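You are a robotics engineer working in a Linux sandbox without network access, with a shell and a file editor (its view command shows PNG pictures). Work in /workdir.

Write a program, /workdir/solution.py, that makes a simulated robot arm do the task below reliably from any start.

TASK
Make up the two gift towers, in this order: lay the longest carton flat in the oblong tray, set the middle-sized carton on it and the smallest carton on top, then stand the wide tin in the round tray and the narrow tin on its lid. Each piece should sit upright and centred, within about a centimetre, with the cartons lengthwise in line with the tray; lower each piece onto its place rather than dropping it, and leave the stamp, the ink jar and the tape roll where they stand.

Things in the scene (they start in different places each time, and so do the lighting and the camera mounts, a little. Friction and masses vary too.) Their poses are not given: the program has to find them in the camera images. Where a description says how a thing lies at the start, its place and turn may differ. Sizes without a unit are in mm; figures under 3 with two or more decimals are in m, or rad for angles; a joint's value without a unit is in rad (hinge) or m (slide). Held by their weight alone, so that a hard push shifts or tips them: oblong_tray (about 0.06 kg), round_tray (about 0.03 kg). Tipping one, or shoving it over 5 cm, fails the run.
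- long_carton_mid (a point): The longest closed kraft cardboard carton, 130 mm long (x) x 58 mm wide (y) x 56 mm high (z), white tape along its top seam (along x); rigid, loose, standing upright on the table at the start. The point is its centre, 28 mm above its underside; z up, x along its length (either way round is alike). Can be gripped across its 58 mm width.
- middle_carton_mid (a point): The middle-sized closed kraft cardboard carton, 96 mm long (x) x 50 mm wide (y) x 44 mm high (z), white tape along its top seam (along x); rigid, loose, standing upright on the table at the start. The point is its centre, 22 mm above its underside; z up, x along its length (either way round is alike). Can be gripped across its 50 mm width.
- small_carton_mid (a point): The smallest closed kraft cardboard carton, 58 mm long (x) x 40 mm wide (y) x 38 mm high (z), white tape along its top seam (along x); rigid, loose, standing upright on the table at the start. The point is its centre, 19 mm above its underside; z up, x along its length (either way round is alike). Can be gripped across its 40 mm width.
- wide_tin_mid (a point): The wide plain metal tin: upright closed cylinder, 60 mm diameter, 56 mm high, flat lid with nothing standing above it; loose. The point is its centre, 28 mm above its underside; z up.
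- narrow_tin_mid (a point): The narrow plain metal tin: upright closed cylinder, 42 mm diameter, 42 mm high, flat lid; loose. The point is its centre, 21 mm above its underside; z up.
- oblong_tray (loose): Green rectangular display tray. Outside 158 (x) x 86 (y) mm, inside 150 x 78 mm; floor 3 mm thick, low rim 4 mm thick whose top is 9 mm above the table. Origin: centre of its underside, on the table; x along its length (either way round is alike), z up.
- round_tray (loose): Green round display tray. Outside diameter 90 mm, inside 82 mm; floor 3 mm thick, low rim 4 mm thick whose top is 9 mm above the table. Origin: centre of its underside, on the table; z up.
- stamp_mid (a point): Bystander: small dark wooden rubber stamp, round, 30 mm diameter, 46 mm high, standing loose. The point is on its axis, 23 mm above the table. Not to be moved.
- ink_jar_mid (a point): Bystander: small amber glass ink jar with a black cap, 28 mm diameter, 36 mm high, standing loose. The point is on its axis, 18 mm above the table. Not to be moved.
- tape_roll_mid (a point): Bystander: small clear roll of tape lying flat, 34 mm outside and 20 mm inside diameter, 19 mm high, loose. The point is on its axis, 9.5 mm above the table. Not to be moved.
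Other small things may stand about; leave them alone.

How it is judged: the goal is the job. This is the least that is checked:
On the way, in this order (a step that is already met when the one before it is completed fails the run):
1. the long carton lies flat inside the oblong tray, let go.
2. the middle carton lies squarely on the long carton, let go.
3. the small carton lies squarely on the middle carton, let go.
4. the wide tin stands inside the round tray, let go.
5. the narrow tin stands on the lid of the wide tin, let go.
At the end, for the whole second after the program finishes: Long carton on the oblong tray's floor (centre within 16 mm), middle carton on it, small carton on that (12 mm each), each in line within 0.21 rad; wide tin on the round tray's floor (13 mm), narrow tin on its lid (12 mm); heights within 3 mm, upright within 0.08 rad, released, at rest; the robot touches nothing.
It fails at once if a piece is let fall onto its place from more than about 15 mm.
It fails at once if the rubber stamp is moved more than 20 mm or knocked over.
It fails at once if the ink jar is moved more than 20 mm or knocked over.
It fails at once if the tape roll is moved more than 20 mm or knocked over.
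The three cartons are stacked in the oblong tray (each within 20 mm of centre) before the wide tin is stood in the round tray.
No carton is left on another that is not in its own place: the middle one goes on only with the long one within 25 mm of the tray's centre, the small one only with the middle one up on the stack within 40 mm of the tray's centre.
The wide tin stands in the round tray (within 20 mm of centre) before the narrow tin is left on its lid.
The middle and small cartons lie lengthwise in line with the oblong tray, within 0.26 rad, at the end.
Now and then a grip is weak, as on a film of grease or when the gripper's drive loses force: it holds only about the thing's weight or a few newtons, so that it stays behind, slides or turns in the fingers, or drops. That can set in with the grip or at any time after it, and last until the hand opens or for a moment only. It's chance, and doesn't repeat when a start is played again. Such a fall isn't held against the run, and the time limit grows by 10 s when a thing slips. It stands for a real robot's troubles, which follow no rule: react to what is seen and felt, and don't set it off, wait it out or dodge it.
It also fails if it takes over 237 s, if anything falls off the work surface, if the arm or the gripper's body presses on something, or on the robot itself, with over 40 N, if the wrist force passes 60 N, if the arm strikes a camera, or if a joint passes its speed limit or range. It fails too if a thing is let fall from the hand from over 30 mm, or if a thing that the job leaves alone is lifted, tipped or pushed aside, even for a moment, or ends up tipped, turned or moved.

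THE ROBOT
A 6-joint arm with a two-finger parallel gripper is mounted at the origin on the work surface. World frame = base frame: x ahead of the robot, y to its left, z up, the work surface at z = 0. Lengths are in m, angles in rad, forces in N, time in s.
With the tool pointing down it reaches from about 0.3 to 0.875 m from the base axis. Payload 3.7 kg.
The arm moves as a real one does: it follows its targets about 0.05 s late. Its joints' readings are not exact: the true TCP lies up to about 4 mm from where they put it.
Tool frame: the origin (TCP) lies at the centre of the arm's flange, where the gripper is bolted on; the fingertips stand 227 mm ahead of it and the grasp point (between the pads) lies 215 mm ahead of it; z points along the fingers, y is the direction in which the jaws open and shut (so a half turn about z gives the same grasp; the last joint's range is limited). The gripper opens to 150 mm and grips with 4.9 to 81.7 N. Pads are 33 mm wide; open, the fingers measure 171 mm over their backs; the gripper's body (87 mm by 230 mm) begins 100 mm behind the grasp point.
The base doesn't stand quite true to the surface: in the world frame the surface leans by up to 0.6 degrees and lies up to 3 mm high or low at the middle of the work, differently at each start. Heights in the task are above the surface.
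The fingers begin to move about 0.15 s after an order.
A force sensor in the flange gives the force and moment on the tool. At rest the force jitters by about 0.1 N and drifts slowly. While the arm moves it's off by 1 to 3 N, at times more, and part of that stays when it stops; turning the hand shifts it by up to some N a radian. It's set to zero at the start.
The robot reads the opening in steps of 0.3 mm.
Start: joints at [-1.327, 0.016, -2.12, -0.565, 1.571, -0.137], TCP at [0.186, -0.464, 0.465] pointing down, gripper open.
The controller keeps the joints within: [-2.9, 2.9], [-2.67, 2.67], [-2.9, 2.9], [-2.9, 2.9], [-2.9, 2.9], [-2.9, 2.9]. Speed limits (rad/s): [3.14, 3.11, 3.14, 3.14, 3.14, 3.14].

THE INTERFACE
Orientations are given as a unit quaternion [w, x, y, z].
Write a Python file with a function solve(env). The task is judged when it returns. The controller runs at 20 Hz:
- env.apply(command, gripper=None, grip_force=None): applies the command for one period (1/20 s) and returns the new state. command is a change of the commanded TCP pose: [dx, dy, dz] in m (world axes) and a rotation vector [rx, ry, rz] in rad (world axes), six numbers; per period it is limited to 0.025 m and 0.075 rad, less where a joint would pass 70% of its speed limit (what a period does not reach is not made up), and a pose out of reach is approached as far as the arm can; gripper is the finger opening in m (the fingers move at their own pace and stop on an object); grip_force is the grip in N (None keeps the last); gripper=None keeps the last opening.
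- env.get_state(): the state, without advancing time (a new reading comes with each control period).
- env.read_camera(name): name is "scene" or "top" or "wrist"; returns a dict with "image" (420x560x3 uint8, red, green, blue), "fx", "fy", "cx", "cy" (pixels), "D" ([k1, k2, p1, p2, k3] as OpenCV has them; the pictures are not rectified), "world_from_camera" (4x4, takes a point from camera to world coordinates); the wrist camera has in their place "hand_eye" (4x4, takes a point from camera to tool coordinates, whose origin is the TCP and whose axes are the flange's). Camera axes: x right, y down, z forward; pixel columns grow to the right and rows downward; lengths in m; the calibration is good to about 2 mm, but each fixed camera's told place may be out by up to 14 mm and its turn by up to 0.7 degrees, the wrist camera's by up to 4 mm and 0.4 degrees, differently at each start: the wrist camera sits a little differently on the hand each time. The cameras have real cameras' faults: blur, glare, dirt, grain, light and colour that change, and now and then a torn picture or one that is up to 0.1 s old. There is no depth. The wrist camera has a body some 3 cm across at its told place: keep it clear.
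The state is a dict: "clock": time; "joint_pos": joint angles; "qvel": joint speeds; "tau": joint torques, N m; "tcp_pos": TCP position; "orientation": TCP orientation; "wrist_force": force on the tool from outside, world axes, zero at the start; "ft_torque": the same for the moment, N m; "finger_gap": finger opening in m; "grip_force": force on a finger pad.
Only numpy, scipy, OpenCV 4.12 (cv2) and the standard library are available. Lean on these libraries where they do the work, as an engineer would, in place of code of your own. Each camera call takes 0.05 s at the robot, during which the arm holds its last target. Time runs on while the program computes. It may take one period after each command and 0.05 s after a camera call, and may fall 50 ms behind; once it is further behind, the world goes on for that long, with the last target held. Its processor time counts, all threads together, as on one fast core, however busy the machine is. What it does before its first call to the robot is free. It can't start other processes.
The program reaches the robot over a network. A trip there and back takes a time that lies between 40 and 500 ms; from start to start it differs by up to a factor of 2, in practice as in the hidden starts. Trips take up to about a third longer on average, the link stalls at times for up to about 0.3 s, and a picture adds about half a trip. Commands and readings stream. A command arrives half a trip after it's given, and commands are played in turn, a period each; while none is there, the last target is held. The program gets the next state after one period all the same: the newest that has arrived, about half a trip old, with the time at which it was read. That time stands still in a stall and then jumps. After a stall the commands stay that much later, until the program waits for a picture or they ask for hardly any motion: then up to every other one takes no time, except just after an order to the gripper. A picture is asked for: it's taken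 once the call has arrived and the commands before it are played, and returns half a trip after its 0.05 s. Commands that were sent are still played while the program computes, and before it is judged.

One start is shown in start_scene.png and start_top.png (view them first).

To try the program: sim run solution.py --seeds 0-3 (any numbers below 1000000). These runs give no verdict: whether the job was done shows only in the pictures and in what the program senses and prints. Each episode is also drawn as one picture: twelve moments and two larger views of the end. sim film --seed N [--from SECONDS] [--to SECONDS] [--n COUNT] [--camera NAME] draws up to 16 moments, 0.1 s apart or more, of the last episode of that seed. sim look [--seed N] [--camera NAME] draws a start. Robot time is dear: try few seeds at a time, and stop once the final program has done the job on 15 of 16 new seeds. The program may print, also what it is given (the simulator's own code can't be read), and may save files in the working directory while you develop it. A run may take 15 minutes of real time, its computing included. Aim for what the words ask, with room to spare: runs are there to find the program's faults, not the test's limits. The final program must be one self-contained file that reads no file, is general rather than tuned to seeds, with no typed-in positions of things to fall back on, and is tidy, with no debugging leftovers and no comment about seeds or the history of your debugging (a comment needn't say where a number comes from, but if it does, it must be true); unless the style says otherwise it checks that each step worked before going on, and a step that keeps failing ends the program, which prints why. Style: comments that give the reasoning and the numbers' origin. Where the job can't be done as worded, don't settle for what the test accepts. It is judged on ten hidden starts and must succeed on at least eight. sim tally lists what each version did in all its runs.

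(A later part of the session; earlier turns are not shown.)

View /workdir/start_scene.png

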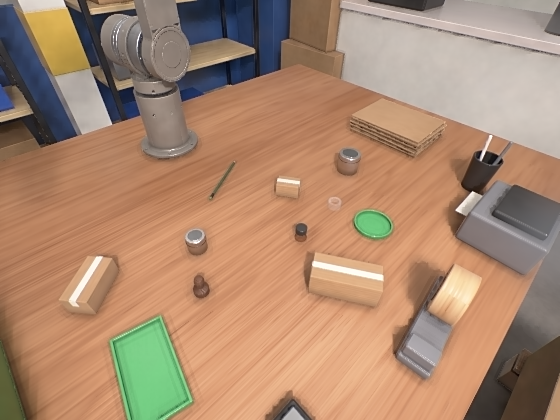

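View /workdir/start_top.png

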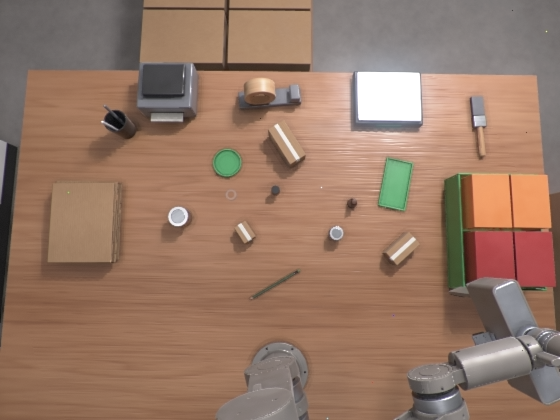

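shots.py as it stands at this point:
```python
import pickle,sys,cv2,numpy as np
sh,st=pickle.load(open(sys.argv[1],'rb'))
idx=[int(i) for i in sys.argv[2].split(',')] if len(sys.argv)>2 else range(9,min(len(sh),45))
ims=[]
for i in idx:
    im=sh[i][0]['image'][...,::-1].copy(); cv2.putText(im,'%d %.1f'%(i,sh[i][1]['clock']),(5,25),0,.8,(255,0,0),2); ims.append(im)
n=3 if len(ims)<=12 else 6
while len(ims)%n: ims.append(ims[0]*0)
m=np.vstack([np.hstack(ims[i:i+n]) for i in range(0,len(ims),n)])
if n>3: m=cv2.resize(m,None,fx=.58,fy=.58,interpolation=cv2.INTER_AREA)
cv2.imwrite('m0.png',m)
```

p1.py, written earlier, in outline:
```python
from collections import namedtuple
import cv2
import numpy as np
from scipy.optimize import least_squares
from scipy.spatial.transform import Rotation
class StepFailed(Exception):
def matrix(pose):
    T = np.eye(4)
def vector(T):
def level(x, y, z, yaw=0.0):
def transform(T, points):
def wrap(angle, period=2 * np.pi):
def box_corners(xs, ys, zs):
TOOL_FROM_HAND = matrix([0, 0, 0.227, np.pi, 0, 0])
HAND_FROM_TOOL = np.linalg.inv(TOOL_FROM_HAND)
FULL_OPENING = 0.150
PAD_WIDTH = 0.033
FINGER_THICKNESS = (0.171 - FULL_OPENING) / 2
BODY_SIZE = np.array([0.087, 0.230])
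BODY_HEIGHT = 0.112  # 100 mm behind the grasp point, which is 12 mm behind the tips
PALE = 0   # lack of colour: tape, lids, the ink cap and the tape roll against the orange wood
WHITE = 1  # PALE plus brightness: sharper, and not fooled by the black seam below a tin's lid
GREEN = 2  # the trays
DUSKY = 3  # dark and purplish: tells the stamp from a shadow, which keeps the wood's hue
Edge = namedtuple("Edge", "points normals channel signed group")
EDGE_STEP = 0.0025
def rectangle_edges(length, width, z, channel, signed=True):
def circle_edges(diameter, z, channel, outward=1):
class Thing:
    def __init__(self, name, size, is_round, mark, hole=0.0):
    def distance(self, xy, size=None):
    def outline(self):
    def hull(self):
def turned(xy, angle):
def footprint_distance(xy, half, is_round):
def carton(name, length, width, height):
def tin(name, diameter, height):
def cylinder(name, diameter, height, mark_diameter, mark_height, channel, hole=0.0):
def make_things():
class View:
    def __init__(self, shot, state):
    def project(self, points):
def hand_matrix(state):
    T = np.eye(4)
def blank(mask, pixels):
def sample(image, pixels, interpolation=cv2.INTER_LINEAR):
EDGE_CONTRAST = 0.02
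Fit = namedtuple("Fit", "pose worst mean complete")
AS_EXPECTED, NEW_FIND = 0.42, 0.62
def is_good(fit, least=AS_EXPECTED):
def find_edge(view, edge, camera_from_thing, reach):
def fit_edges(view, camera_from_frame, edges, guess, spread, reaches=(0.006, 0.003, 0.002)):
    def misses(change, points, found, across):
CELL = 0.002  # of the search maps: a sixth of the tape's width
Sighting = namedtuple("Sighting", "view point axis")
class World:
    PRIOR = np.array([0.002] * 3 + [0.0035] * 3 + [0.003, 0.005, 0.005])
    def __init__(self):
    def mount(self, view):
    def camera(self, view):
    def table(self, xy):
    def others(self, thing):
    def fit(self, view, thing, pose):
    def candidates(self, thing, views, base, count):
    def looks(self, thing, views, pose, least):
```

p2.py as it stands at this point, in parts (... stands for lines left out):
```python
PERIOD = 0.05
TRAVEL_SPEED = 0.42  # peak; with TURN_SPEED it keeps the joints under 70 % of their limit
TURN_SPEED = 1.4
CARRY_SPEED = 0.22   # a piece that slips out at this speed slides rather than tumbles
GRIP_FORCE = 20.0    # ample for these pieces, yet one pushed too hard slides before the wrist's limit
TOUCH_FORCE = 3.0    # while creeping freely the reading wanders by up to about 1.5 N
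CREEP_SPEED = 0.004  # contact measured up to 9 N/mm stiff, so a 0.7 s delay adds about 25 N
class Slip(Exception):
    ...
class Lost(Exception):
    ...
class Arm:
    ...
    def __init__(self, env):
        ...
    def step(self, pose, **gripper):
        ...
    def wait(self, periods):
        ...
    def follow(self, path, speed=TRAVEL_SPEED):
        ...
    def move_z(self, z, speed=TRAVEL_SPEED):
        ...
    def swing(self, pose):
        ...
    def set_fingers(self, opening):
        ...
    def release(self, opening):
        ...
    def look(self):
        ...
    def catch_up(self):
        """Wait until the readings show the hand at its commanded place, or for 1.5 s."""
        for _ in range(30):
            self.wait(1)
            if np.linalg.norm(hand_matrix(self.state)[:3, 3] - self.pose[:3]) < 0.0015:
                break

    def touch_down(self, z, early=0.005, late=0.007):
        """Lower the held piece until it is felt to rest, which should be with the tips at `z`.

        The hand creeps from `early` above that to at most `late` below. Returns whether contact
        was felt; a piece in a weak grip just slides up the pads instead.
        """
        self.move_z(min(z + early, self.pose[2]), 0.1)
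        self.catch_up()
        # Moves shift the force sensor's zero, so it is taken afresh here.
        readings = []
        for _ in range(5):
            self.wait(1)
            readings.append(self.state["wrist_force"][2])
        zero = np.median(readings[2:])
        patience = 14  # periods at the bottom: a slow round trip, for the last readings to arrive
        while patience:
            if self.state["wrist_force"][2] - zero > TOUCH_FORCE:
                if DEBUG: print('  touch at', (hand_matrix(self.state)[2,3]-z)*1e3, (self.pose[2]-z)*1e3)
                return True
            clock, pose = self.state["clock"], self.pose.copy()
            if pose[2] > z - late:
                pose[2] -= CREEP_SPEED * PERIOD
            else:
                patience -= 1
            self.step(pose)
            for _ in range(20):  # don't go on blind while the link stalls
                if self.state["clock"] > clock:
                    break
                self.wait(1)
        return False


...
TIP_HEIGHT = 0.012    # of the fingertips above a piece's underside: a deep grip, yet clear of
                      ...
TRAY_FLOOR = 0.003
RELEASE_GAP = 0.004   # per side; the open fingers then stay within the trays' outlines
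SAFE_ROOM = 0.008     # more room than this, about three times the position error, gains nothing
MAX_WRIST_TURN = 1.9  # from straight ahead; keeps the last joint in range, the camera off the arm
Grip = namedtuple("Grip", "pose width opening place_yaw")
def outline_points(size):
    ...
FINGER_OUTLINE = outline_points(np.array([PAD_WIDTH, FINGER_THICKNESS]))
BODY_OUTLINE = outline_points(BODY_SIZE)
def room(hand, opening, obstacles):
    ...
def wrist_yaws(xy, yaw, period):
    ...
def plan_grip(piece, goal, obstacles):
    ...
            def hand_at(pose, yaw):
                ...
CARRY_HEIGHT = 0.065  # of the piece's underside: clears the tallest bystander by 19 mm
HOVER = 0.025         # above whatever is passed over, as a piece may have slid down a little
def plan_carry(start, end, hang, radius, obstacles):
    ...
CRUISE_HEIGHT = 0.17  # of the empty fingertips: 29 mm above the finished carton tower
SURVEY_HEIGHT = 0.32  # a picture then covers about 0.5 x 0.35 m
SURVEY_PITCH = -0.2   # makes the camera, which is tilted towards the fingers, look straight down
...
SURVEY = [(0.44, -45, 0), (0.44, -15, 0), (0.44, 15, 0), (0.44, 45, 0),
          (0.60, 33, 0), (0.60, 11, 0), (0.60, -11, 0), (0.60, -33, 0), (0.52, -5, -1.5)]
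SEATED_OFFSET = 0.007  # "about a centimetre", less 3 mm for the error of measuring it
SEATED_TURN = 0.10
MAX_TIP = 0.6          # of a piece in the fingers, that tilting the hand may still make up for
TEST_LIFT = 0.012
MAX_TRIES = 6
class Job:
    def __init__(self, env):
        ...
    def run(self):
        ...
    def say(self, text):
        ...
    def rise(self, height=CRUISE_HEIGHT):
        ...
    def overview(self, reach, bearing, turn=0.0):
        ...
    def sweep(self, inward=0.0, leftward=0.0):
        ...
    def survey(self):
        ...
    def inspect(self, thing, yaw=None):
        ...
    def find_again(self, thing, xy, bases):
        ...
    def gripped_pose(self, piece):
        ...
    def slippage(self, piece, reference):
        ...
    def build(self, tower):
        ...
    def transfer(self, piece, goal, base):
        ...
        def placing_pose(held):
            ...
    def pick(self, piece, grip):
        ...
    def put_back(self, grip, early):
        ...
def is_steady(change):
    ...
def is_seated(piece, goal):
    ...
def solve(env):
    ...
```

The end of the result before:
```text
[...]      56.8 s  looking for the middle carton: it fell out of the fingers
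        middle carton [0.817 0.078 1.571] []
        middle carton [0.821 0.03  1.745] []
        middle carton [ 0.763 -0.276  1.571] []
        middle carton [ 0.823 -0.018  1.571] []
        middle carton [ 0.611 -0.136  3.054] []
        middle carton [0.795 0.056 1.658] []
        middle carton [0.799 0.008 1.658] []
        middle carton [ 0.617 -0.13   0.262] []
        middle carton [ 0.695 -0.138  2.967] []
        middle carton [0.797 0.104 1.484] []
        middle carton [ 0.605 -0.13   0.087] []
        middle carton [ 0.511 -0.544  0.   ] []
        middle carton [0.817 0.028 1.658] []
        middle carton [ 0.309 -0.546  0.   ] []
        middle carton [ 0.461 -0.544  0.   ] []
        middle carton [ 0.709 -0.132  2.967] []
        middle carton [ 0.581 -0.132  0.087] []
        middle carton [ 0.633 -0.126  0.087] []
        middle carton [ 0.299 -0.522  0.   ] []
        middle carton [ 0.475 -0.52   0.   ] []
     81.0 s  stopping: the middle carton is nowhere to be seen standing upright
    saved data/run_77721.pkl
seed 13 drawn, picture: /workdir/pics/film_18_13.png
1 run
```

```bash
cd /workdir; sim film --seed 13 --from 54.5 --to 59 --n 12
```

View /workdir/pics/film_18_13.png

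```bash
cd /workdir; python3 shots.py data/run_77721.pkl 18,19,27; ls -t pics | head -3
```

View /workdir/m0.png

```text
picture: /workdir/pics/part_0_13.png
```

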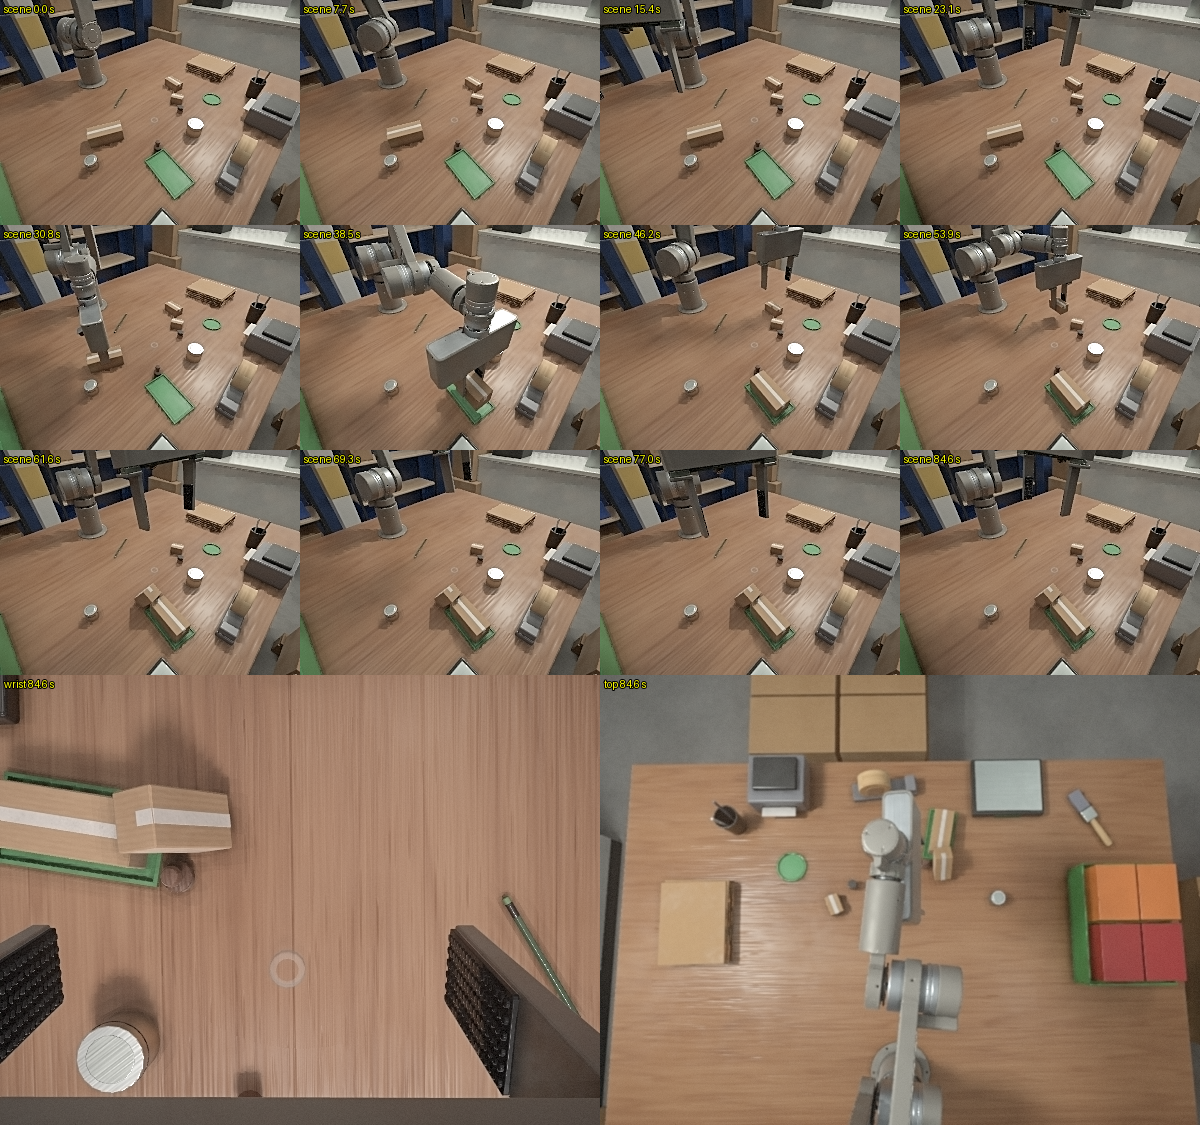

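```text
part_0_13.png
film_17_24.png
film_18_13.png
```

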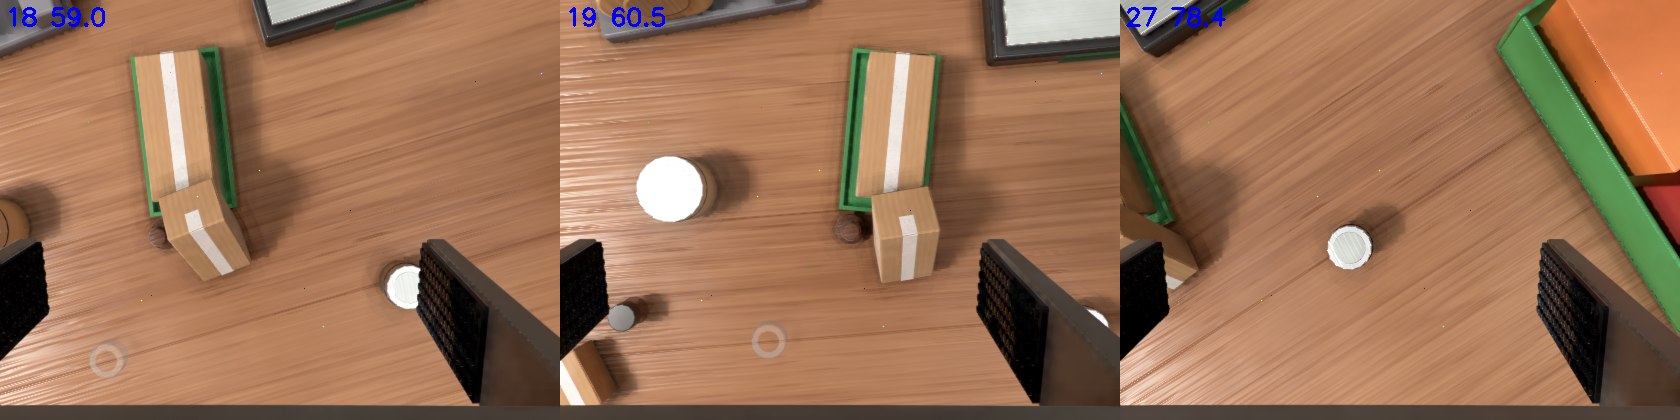

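```bash
cd /workdir; sed -i 's/early=0.005, late=0.007/early=0.006, late=0.007/' p2.py; cat p1.py p2.py devtail.py > dev.py; sim run dev.py --seeds 100-107 > log1.txt; grep -E '^seed|peaks| s  |saved|best|RESYNC|Error' log1.txt | cut -c1-150; grep 'touch at' log1.txt | awk '{printf "%.1f ",$3}'
```

```text
seed 100: ran (125.92 s, 4.62 s of it while the program computed)
  peaks (forces smoothed over 0.04 s; joint_speed as a share of its limit): {'wrist_N': 13.54, 'joint_speed': 0.44}
     19.1 s  found everything
     46.4 s  the long carton sits 0.9 mm from the centre of the oblong tray
     68.8 s  the middle carton sits 0.9 mm from the centre of the long carton
     86.3 s  the small carton sits 2.4 mm from the centre of the middle carton
    107.2 s  the wide tin sits 1.4 mm from the centre of the round tray
    124.4 s  the narrow tin sits 0.3 mm from the centre of the wide tin
    124.4 s  both towers stand
    saved data/run_39344.pkl
seed 101: ran (119.81 s, 4.93 s of it while the program computed)
  peaks (forces smoothed over 0.04 s; joint_speed as a share of its limit): {'wrist_N': 11.24, 'joint_speed': 0.44}
     18.9 s  found everything
     46.9 s  the long carton sits 1.0 mm from the centre of the oblong tray
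     64.4 s  the middle carton sits 2.0 mm from the centre of the long carton
     81.5 s  the small carton sits 2.0 mm from the centre of the middle carton
    101.3 s  the wide tin sits 1.3 mm from the centre of the round tray
    118.3 s  the narrow tin sits 0.7 mm from the centre of the wide tin
    118.3 s  both towers stand
    saved data/run_2645.pkl
seed 102: ran (118.9 s, 4.67 s of it while the program computed)
  peaks (forces smoothed over 0.04 s; joint_speed as a share of its limit): {'wrist_N': 11.07, 'joint_speed': 0.44}
     18.3 s  found everything
     43.1 s  the long carton sits 1.2 mm from the centre of the oblong tray
     61.9 s  the middle carton sits 0.5 mm from the centre of the long carton
     79.3 s  the small carton sits 1.4 mm from the centre of the middle carton
     97.3 s  the wide tin sits 2.0 mm from the centre of the round tray
    117.4 s  the narrow tin sits 1.2 mm from the centre of the wide tin
    117.4 s  both towers stand
    saved data/run_94714.pkl
seed 103: ran (122.67 s, 4.84 s of it while the program computed)
  peaks (forces smoothed over 0.04 s; joint_speed as a share of its limit): {'wrist_N': 9.94, 'joint_speed': 0.46}
     17.9 s  found everything
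     44.8 s  the long carton sits 1.3 mm from the centre of the oblong tray
     60.1 s  the middle carton sits 0.7 mm from the centre of the long carton
     81.5 s  the small carton sits 1.3 mm from the centre of the middle carton
    102.6 s  the wide tin sits 1.7 mm from the centre of the round tray
    121.2 s  the narrow tin sits 0.7 mm from the centre of the wide tin
    121.2 s  both towers stand
    saved data/run_20558.pkl
seed 104: ran (125.42 s, 4.97 s of it while the program computed)
  peaks (forces smoothed over 0.04 s; joint_speed as a share of its limit): {'wrist_N': 12.06, 'joint_speed': 0.46}
     19.4 s  found everything
     48.1 s  the long carton sits 1.9 mm from the centre of the oblong tray
     65.7 s  the middle carton sits 1.1 mm from the centre of the long carton
     82.6 s  the small carton sits 1.6 mm from the centre of the middle carton
    106.7 s  the wide tin sits 1.9 mm from the centre of the round tray
    123.9 s  the narrow tin sits 0.5 mm from the centre of the wide tin
    123.9 s  both towers stand
    saved data/run_96706.pkl
seed 105: ran (117.73 s, 5.26 s of it while the program computed)
  peaks (forces smoothed over 0.04 s; joint_speed as a share of its limit): {'wrist_N': 12.27, 'joint_speed': 0.44}
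     17.7 s  found everything
     44.7 s  the long carton sits 2.4 mm from the centre of the oblong tray
     60.3 s  the middle carton sits 1.7 mm from the centre of the long carton
      in hand best [  1.955  -0.071  -2.374  -0.321 -30.729   0.04 ] [1.    0.922 1.   ]
      in hand best [  2.513  -0.057  -3.203  -0.321 -73.234   0.04 ] [1.    0.944 1.   ]
     73.4 s  the small carton has shifted in the fingers; allowing for it
     78.8 s  the small carton sits 0.5 mm from the centre of the middle carton
     97.5 s  the wide tin sits 2.0 mm from the centre of the round tray
    116.2 s  the narrow tin sits 0.8 mm from the centre of the wide tin
    116.2 s  both towers stand
    saved data/run_92840.pkl
seed 106: ran (111.14 s, 5.09 s of it while the program computed)
  peaks (forces smoothed over 0.04 s; joint_speed as a share of its limit): {'wrist_N': 11.44, 'joint_speed': 0.44}
     17.9 s  found everything
     43.5 s  the long carton sits 2.0 mm from the centre of the oblong tray
     59.2 s  the middle carton sits 0.6 mm from the centre of the long carton
     76.2 s  the small carton sits 0.1 mm from the centre of the middle carton
     94.9 s  the wide tin sits 0.7 mm from the centre of the round tray
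    109.6 s  the narrow tin sits 1.5 mm from the centre of the wide tin
    109.6 s  both towers stand
    saved data/run_44567.pkl
seed 107: ran (124.37 s, 5.32 s of it while the program computed)
  peaks (forces smoothed over 0.04 s; joint_speed as a share of its limit): {'wrist_N': 11.79, 'joint_speed': 0.46}
     18.9 s  found everything
     44.5 s  the long carton sits 2.4 mm from the centre of the oblong tray
     63.3 s  the middle carton is down to its place, though no contact was felt
     65.8 s  the middle carton sits 0.5 mm from the centre of the long carton
      in hand best [ -6.06   -0.003  -0.206   0.594 213.701   0.075] [1.    0.883 0.   ]
     79.0 s  the small carton has shifted in the fingers; allowing for it
     84.9 s  the small carton sits 4.5 mm from the centre of the middle carton
    105.4 s  the wide tin sits 1.6 mm from the centre of the round tray
    122.8 s  the narrow tin sits 0.5 mm from the centre of the wide tin
    122.8 s  both towers stand
    saved data/run_38904.pkl
seed 100 drawn, picture: /workdir/pics/film_26_100.png
seed 101 drawn, picture: /workdir/pics/film_26_101.png
seed 102 drawn, picture: /workdir/pics/film_26_102.png
seed 103 drawn, picture: /workdir/pics/film_26_103.png
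seed 104 drawn, picture: /workdir/pics/film_26_104.png
seed 105 drawn, picture: /workdir/pics/film_26_105.png
seed 106 drawn, picture: /workdir/pics/film_26_106.png
seed 107 drawn, picture: /workdir/pics/film_26_107.png
-0.7 -2.2 0.2 0.9 0.3 -2.4 2.8 2.6 2.1 2.8 1.0 2.3 1.5 -0.7 -1.1 1.2 2.0 1.9 0.9 0.7 0.4 0.0 -0.8 1.0 -0.5 -1.2 0.1 2.2 0.4 3.4 -1.8 1.3 -0.5 2.7 0.7 -0.4 2.9 -0.1 2.1
```

```bash
cd /workdir; awk '/^seed 105/,/^seed 106/' log1.txt | grep -A9 'inspect small' | head -14| cut -c1-150;  awk '/^seed 107: ran/,0' log1.txt | grep -E 'middle|small' | cut -c1-150; python3 - <<'E'
import pickle,cv2,numpy as np
ims=[]
for f in ['92840','38904']:
  sh,st=pickle.load(open('data/run_%s.pkl'%f,'rb'))
  k=[i for i,(c,s) in enumerate(sh) if abs(s['finger_gap']-.04)<.001]
  for i in k[:3]+[k[-1]+1]:
    im=sh[i][0]['image'][...,::-1].copy(); cv2.putText(im,'%d %.1f'%(i,sh[i][1]['clock']),(5,25),0,.8,(255,0,0),2); ims.append(im[:,:420])
cv2.imwrite('m0.png',np.vstack([np.hstack(ims[i:i+4]) for i in range(0,len(ims),4)]))
ims=[cv2.imread(f'pics/film_26_{s}.png') for s in range(100,108)]
ims=[np.hstack([cv2.resize(i[450:675,900:],(480,360)),cv2.resize(i[740:1010,720:1080],(480,360))]) for i in ims]
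cv2.imwrite('m1.png',np.vstack([np.hstack(ims[i:i+2]) for i in range(0,8,2)]))
E
grep 'in hand' log1.txt | grep -v best | sed 's/.*in hand //' | sort | awk '{$NF="";print}' | cut -c1-100 | awk 'NR%2==0'
```

View /workdir/m0.png

View /workdir/m1.png

```text
      inspect small carton [-0.513 -1.156  4.426  0.     0.    -1.695] [1.    0.709 1.   ]
      grip small carton [0. 0. 0.] 0.057999999999999996 0.008 0.0145
      gripped small carton [ -0.554   0.    -12.625   0.      0.      0.   ] [ 0.392 -0.635  0.189  0.     0.     1.258] [0.733 0.683 0.   ] 0.039955
      in hand small carton [-0.636 -0.031 -4.048  0.    25.313  0.   ] [1.    0.822 1.   ] 20.000064074993134 0.039955
      in hand best [  1.955  -0.071  -2.374  -0.321 -30.729   0.04 ] [1.    0.922 1.   ]
      in hand small carton [  0.342  -0.015  -5.028   0.    -29.593   0.   ] [1.    0.907 0.   ] 19.99996304512024 0.039955
      in hand best [  2.513  -0.057  -3.203  -0.321 -73.234   0.04 ] [1.    0.944 1.   ]
     73.4 s  the small carton has shifted in the fingers; allowing for it
      touch at 2.1766733758847994 -1.8041124150158794e-13
      inspect small carton [ 2.57  -0.375  7.142  0.     0.     5.875] [1.   0.83 1.  ]
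     78.8 s  the small carton sits 0.5 mm from the centre of the middle carton
      inspect round tray [-0.675  0.659  0.125  0.     0.     0.   ] [1. 1. 1.]
      grip wide tin [ 0.     0.    -0.785] 0.078 0.008 0.0159
      inspect wide tin [0.076 0.42  0.206 0.    0.    0.   ] [1. 1. 1.]
        middle carton [0.379 0.236 1.658] ['1.00 0.84 5']
        small carton [0.473 0.004 1.396] ['1.00 0.83 6', '1.00 0.81 5', '1.00 0.81 5']
    [ 0.733  0.954  0.554 -1.134 -0.039  0.452  1.237 -1.027  0.031] [('oblong tray', array([0.575, 0.336, 0.167])), ('long carton', array([ 0.581,  0
      grip middle carton [0.    0.    3.142] 0.068 0.008 0.0145
      inspect middle carton [ 1.078  2.237  2.725  0.     0.    -0.615] [1.    0.875 1.   ]
      grip middle carton [0.    0.    3.142] 0.068 0.008 0.0145
      gripped middle carton [ -0.242   0.    -12.725   0.      0.     -0.   ] [ 0.82  -1.264  0.686  0.     0.     3.958] [0.842 0.911 0.   ] 0.050019
      in hand middle carton [ 0.368 -0.006  0.241  0.    -6.293  0.   ] [0.895 0.824 0.   ] 19.99985843896866 0.050019999999999995
      in hand middle carton [-1.365 -0.021 -0.431  0.    -5.66   0.   ] [1. 1. 0.] 19.99975562095642 0.050019999999999995
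     63.3 s  the middle carton is down to its place, though no contact was felt
      inspect middle carton [ 3.185 -0.828  5.26   0.     0.     5.573] [1.    0.737 1.   ]
     65.8 s  the middle carton sits 0.5 mm from the centre of the long carton
      grip small carton [0. 0. 0.] 0.057999999999999996 0.008 0.0142
      inspect small carton [1.149 0.747 5.096 0.    0.    5.157] [1.    0.792 1.   ]
      grip small carton [ 0.  0. -0.] 0.057999999999999996 0.008 0.0142
      gripped small carton [ -0.249   0.    -12.707   0.      0.     -0.   ] [ 0.615 -0.935  0.231  0.     0.     2.327] [0.867 0.717 0.   ] 0.039955
      in hand small carton [ 0.158 -0.01   0.279  0.    -2.176  0.   ] [0.933 0.733 0.   ] 19.998233914375305 0.039955
      in hand small carton [ 0.051 -0.011 -0.086  0.    -5.314  0.   ] [0.267 0.617 0.   ] 19.99815344810486 0.039955
     79.0 s  the small carton has shifted in the fingers; allowing for it
      inspect small carton [-1.504 -1.159  3.682  0.     0.     4.814] [0.826 0.596 1.   ]
     84.9 s  the small carton sits 4.5 mm from the centre of the middle carton
long carton [ 0.062 -0.023 0.343 0. 3.309 0. ] [0.545 0.7 0. ] 19.99037593603134 
long carton [ 0.132 -0.016 0.094 0. -2.042 0. ] [0.818 0.705 0. ] 19.992895424365997 
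long carton [ 0.223 -0.022 0.402 0. -2.544 0. ] [0.636 0.644 0. ] 19.991261065006256 
long carton [ 0.432 -0.011 -0.036 0. -7.505 0. ] [1. 0.955 0. ] 19.971585273742676 
long carton [-0.021 -0.003 1.005 0. 1.301 0. ] [1. 0.989 0. ] 19.972001016139984 
long carton [-0.116 -0.013 0.343 0. 3.026 0. ] [1. 0.911 0. ] 19.990914165973663 
long carton [-0.188 -0.01 0.095 0. -1.512 0. ] [0.545 0.636 0. ] 19.98998522758484 
long carton [-0.429 -0.015 0.345 0. 7.617 0. ] [0.727 0.634 0. ] 19.992680847644806 
middle carton [ 0.049 0.003 -0.055 0. -0.222 0. ] [1. 0.816 0. ] 19.98924046754837 
middle carton [ 0.338 -0.015 0.278 0. -3.828 0. ] [0.8 0.796 0. ] 19.988509118556976 
middle carton [ 0.409 -0.003 0.004 0. -8. 0. ] [1. 0.783 0. ] 19.99711275100708 
middle carton [-0.039 -0.001 0.031 0. 0.668 0. ] [0.842 0.861 0. ] 19.98408079147339 
middle carton [-0.141 -0.01 -0.236 0. -1.679 0. ] [0.579 0.645 0. ] 19.982099533081055 
middle carton [-0.163 0.006 -0.076 0. 2.66 0. ] [0.684 0.671 0. ] 19.9821138381958 
middle carton [-0.358 -0.001 0.122 0. -1.863 0. ] [1. 0.987 0. ] 19.926440119743347 
middle carton [-1.522 -0.023 -0.223 0. -1.151 0. ] [1. 0.987 0. ] 19.996869564056396 
narrow tin [ 0.036 -0.004 -3.236 0. -35.442 0. ] [1. 1. 1.] 19.98219072818756 
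narrow tin [ 0.059 -0. -1.623 0. -18.619 0. ] [1. 1. 1.] 19.99469429254532 
narrow tin [ 0.203 -0. -1.806 0. -22.703 0. ] [1. 1. 1.] 19.994554817676544 
narrow tin [ 0.384 0.001 -1.659 0. -23.272 0. ] [1. 1. 1.] 20.00007838010788 
narrow tin [ 0.763 0.007 -0.838 0. -28.251 0. ] [1. 1. 1.] 19.999956786632538 
narrow tin [ -0.056 -0.001 -1.012 0. -10.264 0. ] [1. 1. 1.] 19.993787705898285 
narrow tin [ -0.568 -0.007 -1.939 0. -10.981 0. ] [1. 1. 1.] 19.99860405921936 
narrow tin [-0.186 -0.002 -1.116 0. -8.626 0. ] [1. 1. 1.] 19.999221861362457 
small carton [ -0.609 -0.002 -0.618 0. -18.678 0. ] [1. 0.917 0. ] 19.99990850687027 
small carton [ 0.051 -0.011 -0.086 0. -5.314 0. ] [0.267 0.617 0. ] 19.99815344810486 
small carton [ 0.22 -0.004 0.158 0. -3.795 0. ] [1. 0.977 0. ] 19.993146657943726 
small carton [ 0.268 -0.007 0.304 0. 2.362 0. ] [0.667 0.667 0. ] 19.99602109193802 
small carton [-0.012 0.004 -0.099 0. -2.633 0. ] [1. 0.967 0. ] 19.978359639644623 
small carton [-0.042 0.001 -0.002 0. -1.448 0. ] [1. 1. 0.] 19.99998450279236 
small carton [-0.233 0.001 -0.284 0. 1.218 0. ] [1. 0.833 0. ] 19.978179037570953 
small carton [-0.636 -0.031 -4.048 0. 25.313 0. ] [1. 0.822 1. ] 20.000064074993134 
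wide tin [ 0.304 0.004 -1.492 0. -11.533 0. ] [1. 1. 0.] 19.99780297279358 
wide tin [ 0.153 0.001 -0.604 0. -4.441 0. ] [1. 1. 0.] 19.993804693222046 
wide tin [ 0.198 -0.001 -1.927 0. -7.238 0. ] [1. 1. 0.] 19.999597370624542 
wide tin [-0.001 -0.001 -0.732 0. -3.317 0. ] [1. 1. 0.] 19.991157352924347 
wide tin [-0.128 -0. -0.301 0. 0.377 0. ] [1. 1. 0.] 19.99736487865448 
wide tin [-0.142 -0. -0.235 0. -0.137 0. ] [1. 1. 0.] 19.987471103668213 
wide tin [-0.247 -0.002 -0.826 0. 0.102 0. ] [1. 1. 0.] 19.99802738428116 
wide tin [-0.371 -0.002 -1.322 0. -0.826 0. ] [1. 1. 0.] 19.997366666793823
```

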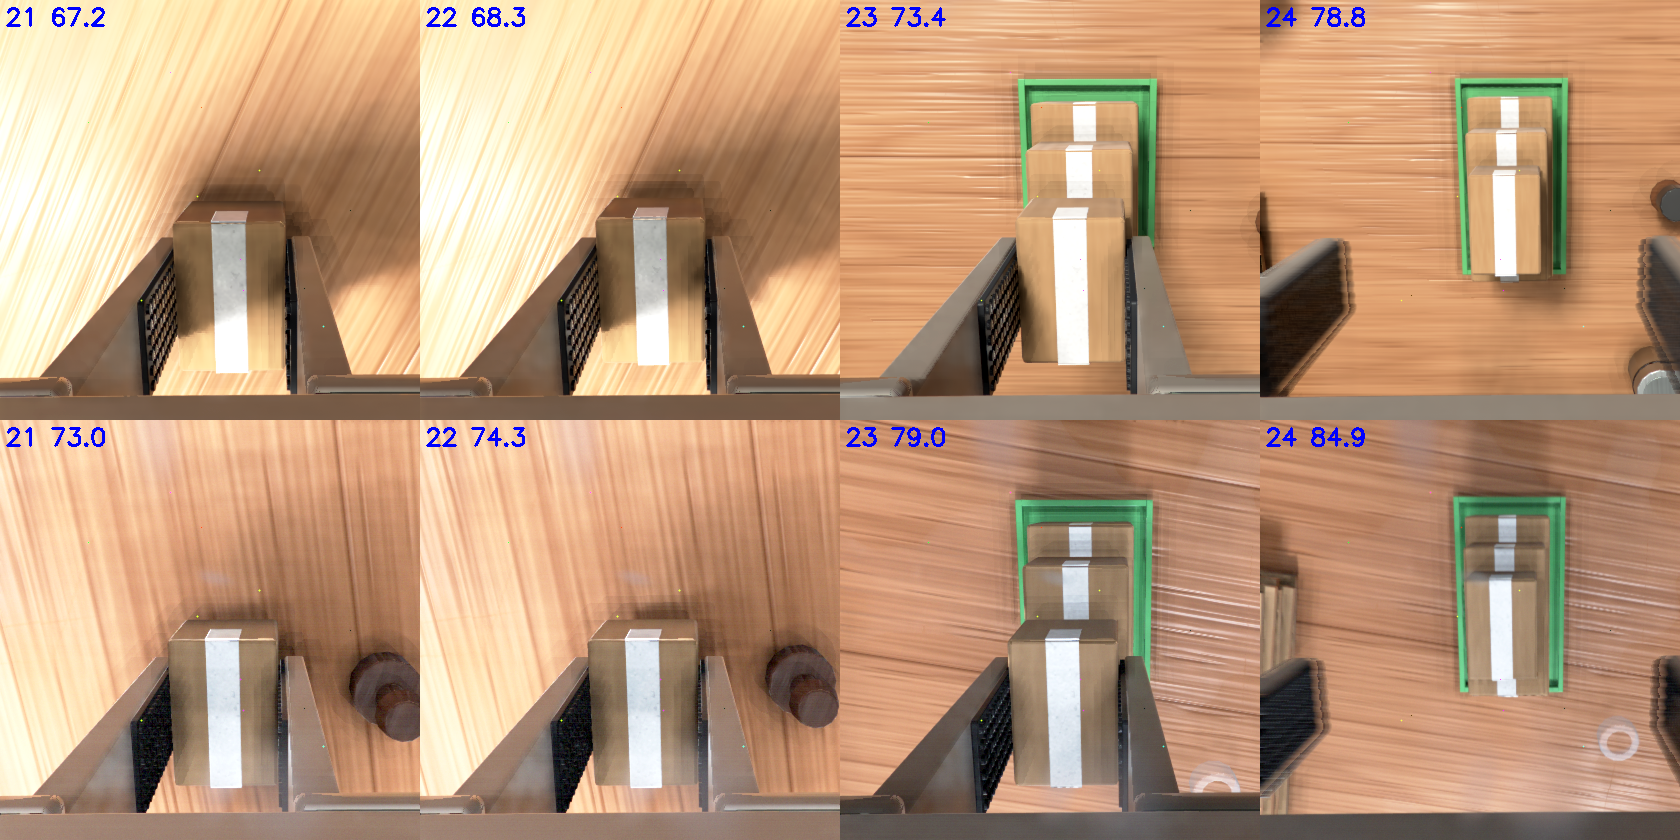

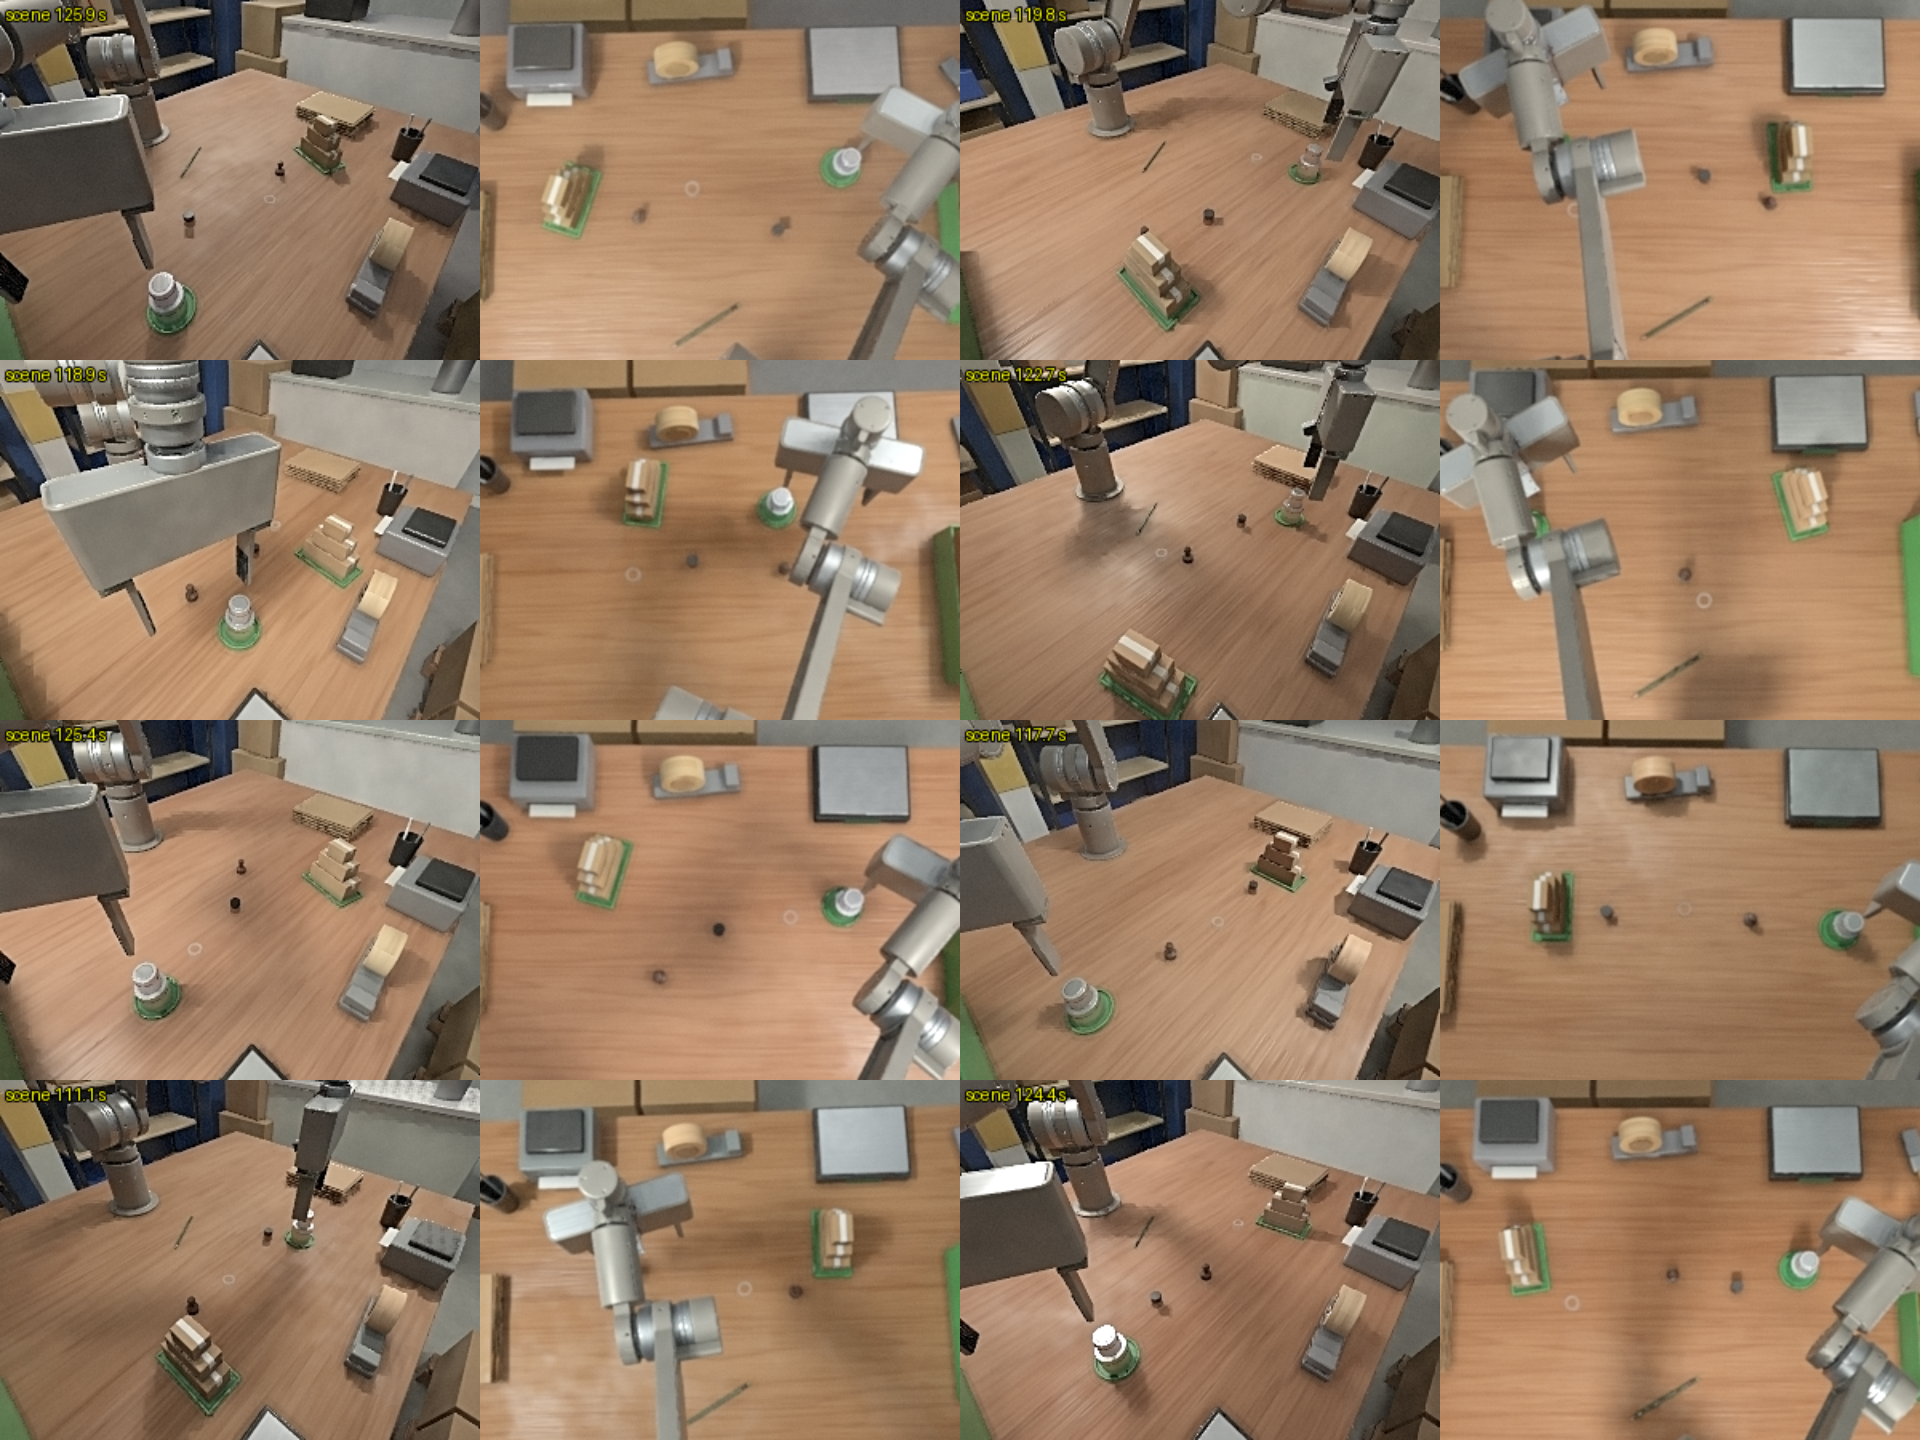

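```bash
cd /workdir; python3 - <<'E'
import pickle,numpy as np,glob
from p1 import *
np.set_printoptions(precision=2,suppress=True,linewidth=200)
sh,st=pickle.load(open('data/run_38904.pkl','rb'))
for a,b in [(59.3,63.8),(80,84)]:
  S=[s for s in st if a<s['clock']<b][::4]
  print(np.array([[hand_matrix(s)[2,3]*1e3 for s in S],[s['wrist_force'][2] for s in S],[s['finger_gap']*1e3 for s in S]]).round(1))
for fn in sorted(glob.glob('data/run_*.pklk')):
    sh,st=pickle.load(open(fn[:-1],'rb')); poses,err=pickle.load(open(fn,'rb'))[:2]
    w=World(); w.errors=err; w.mount_error=matrix(err[:6]); out=fn
    for i,(c,s) in enumerate(sh):
        h=vector(hand_matrix(s))
        if s['finger_gap']>.1 and .175<h[2]<.23 and np.linalg.norm(h[:2]-poses[0][:2])<.015:
            f=w.fit(View(c,s),w.things[3],poses[0]+[0,0,.103,0,0,0]); out+=' | %s %.2f %.2f dz%.0f'%('ABSENT' if h[2]<.2 else 'there',f.worst,f.mean,(f.pose[2]-poses[0][2]-.103)*1e3)
    print(out)
E
```

```text
[[79.4 80.1 80.5 80.9 80.9 79.6 78.2 77.2 76.3 75.8 74.9 74.1 73.8 73.  72.  71.  70.2 69.6 68.5 67.8 67.7 67.7 67.7]
 [-0.5 -0.5 -0.8 -1.1 -1.4 -1.6 -0.9 -1.  -1.  -0.9 -1.4 -1.3  2.   1.9  2.   2.1  1.7  2.3  2.5  2.2  2.1  2.1  2.2]
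 [50.  50.  50.  50.  50.  50.  50.  50.  50.  50.  50.  50.  50.  50.  50.  50.  50.  50.  50.  50.  50.  50.  50. ]]
[[143.5 140.1 127.9 125.1 125.5 126.  126.3 126.5 124.3 123.6 122.6 122.4 122.3 122.3 121.2 120.  119.8 120.5 161.9 214. ]
 [  0.6   0.4   0.    0.7   0.2   0.    0.3   0.2   0.5   0.6   1.    4.8   8.1  10.3  -0.6   0.8   1.   -1.1  -1.4   2.6]
 [ 40.   40.   40.   40.   40.   40.   40.   40.   40.   40.   40.   40.   40.   40.   45.4  47.9  47.9  47.9  47.9  47.9]]
data/run_20558.pklk | ABSENT 0.00 0.51 dz5 | there 0.87 0.82 dz0
data/run_2645.pklk | ABSENT 0.74 0.67 dz11 | there 0.73 0.56 dz4
data/run_33509.pklk | ABSENT 0.48 0.46 dz-5 | there 0.91 0.47 dz3 | there 0.91 0.49 dz1
data/run_38904.pklk | ABSENT 0.09 0.43 dz4 | there 0.83 0.60 dz5
data/run_39344.pklk | ABSENT 0.00 0.50 dz5 | there 0.93 0.78 dz13
data/run_41696.pklk | ABSENT 0.74 0.49 dz-0 | there 0.91 0.67 dz1
data/run_44567.pklk | ABSENT 0.00 0.54 dz2 | there 0.67 0.60 dz-1
data/run_75674.pklk | ABSENT 0.00 0.56 dz13 | there 0.73 0.62 dz2
data/run_77721.pklk
data/run_88850.pklk | ABSENT 0.00 0.61 dz14 | there 0.96 0.67 dz9
data/run_92840.pklk | ABSENT 0.00 0.44 dz10 | there 1.00 0.81 dz9
data/run_94714.pklk | ABSENT 0.00 0.50 dz6 | there 0.47 0.59 dz4
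data/run_95915.pklk | ABSENT 0.00 0.41 dz6 | there 1.00 0.82 dz3
data/run_96706.pklk | ABSENT 0.00 0.59 dz13 | there 0.93 0.75 dz2
data/run_97535.pklk | ABSENT 0.00 0.50 dz-6 | ABSENT 1.00 0.60 dz2 | there 0.67 0.58 dz-0
```

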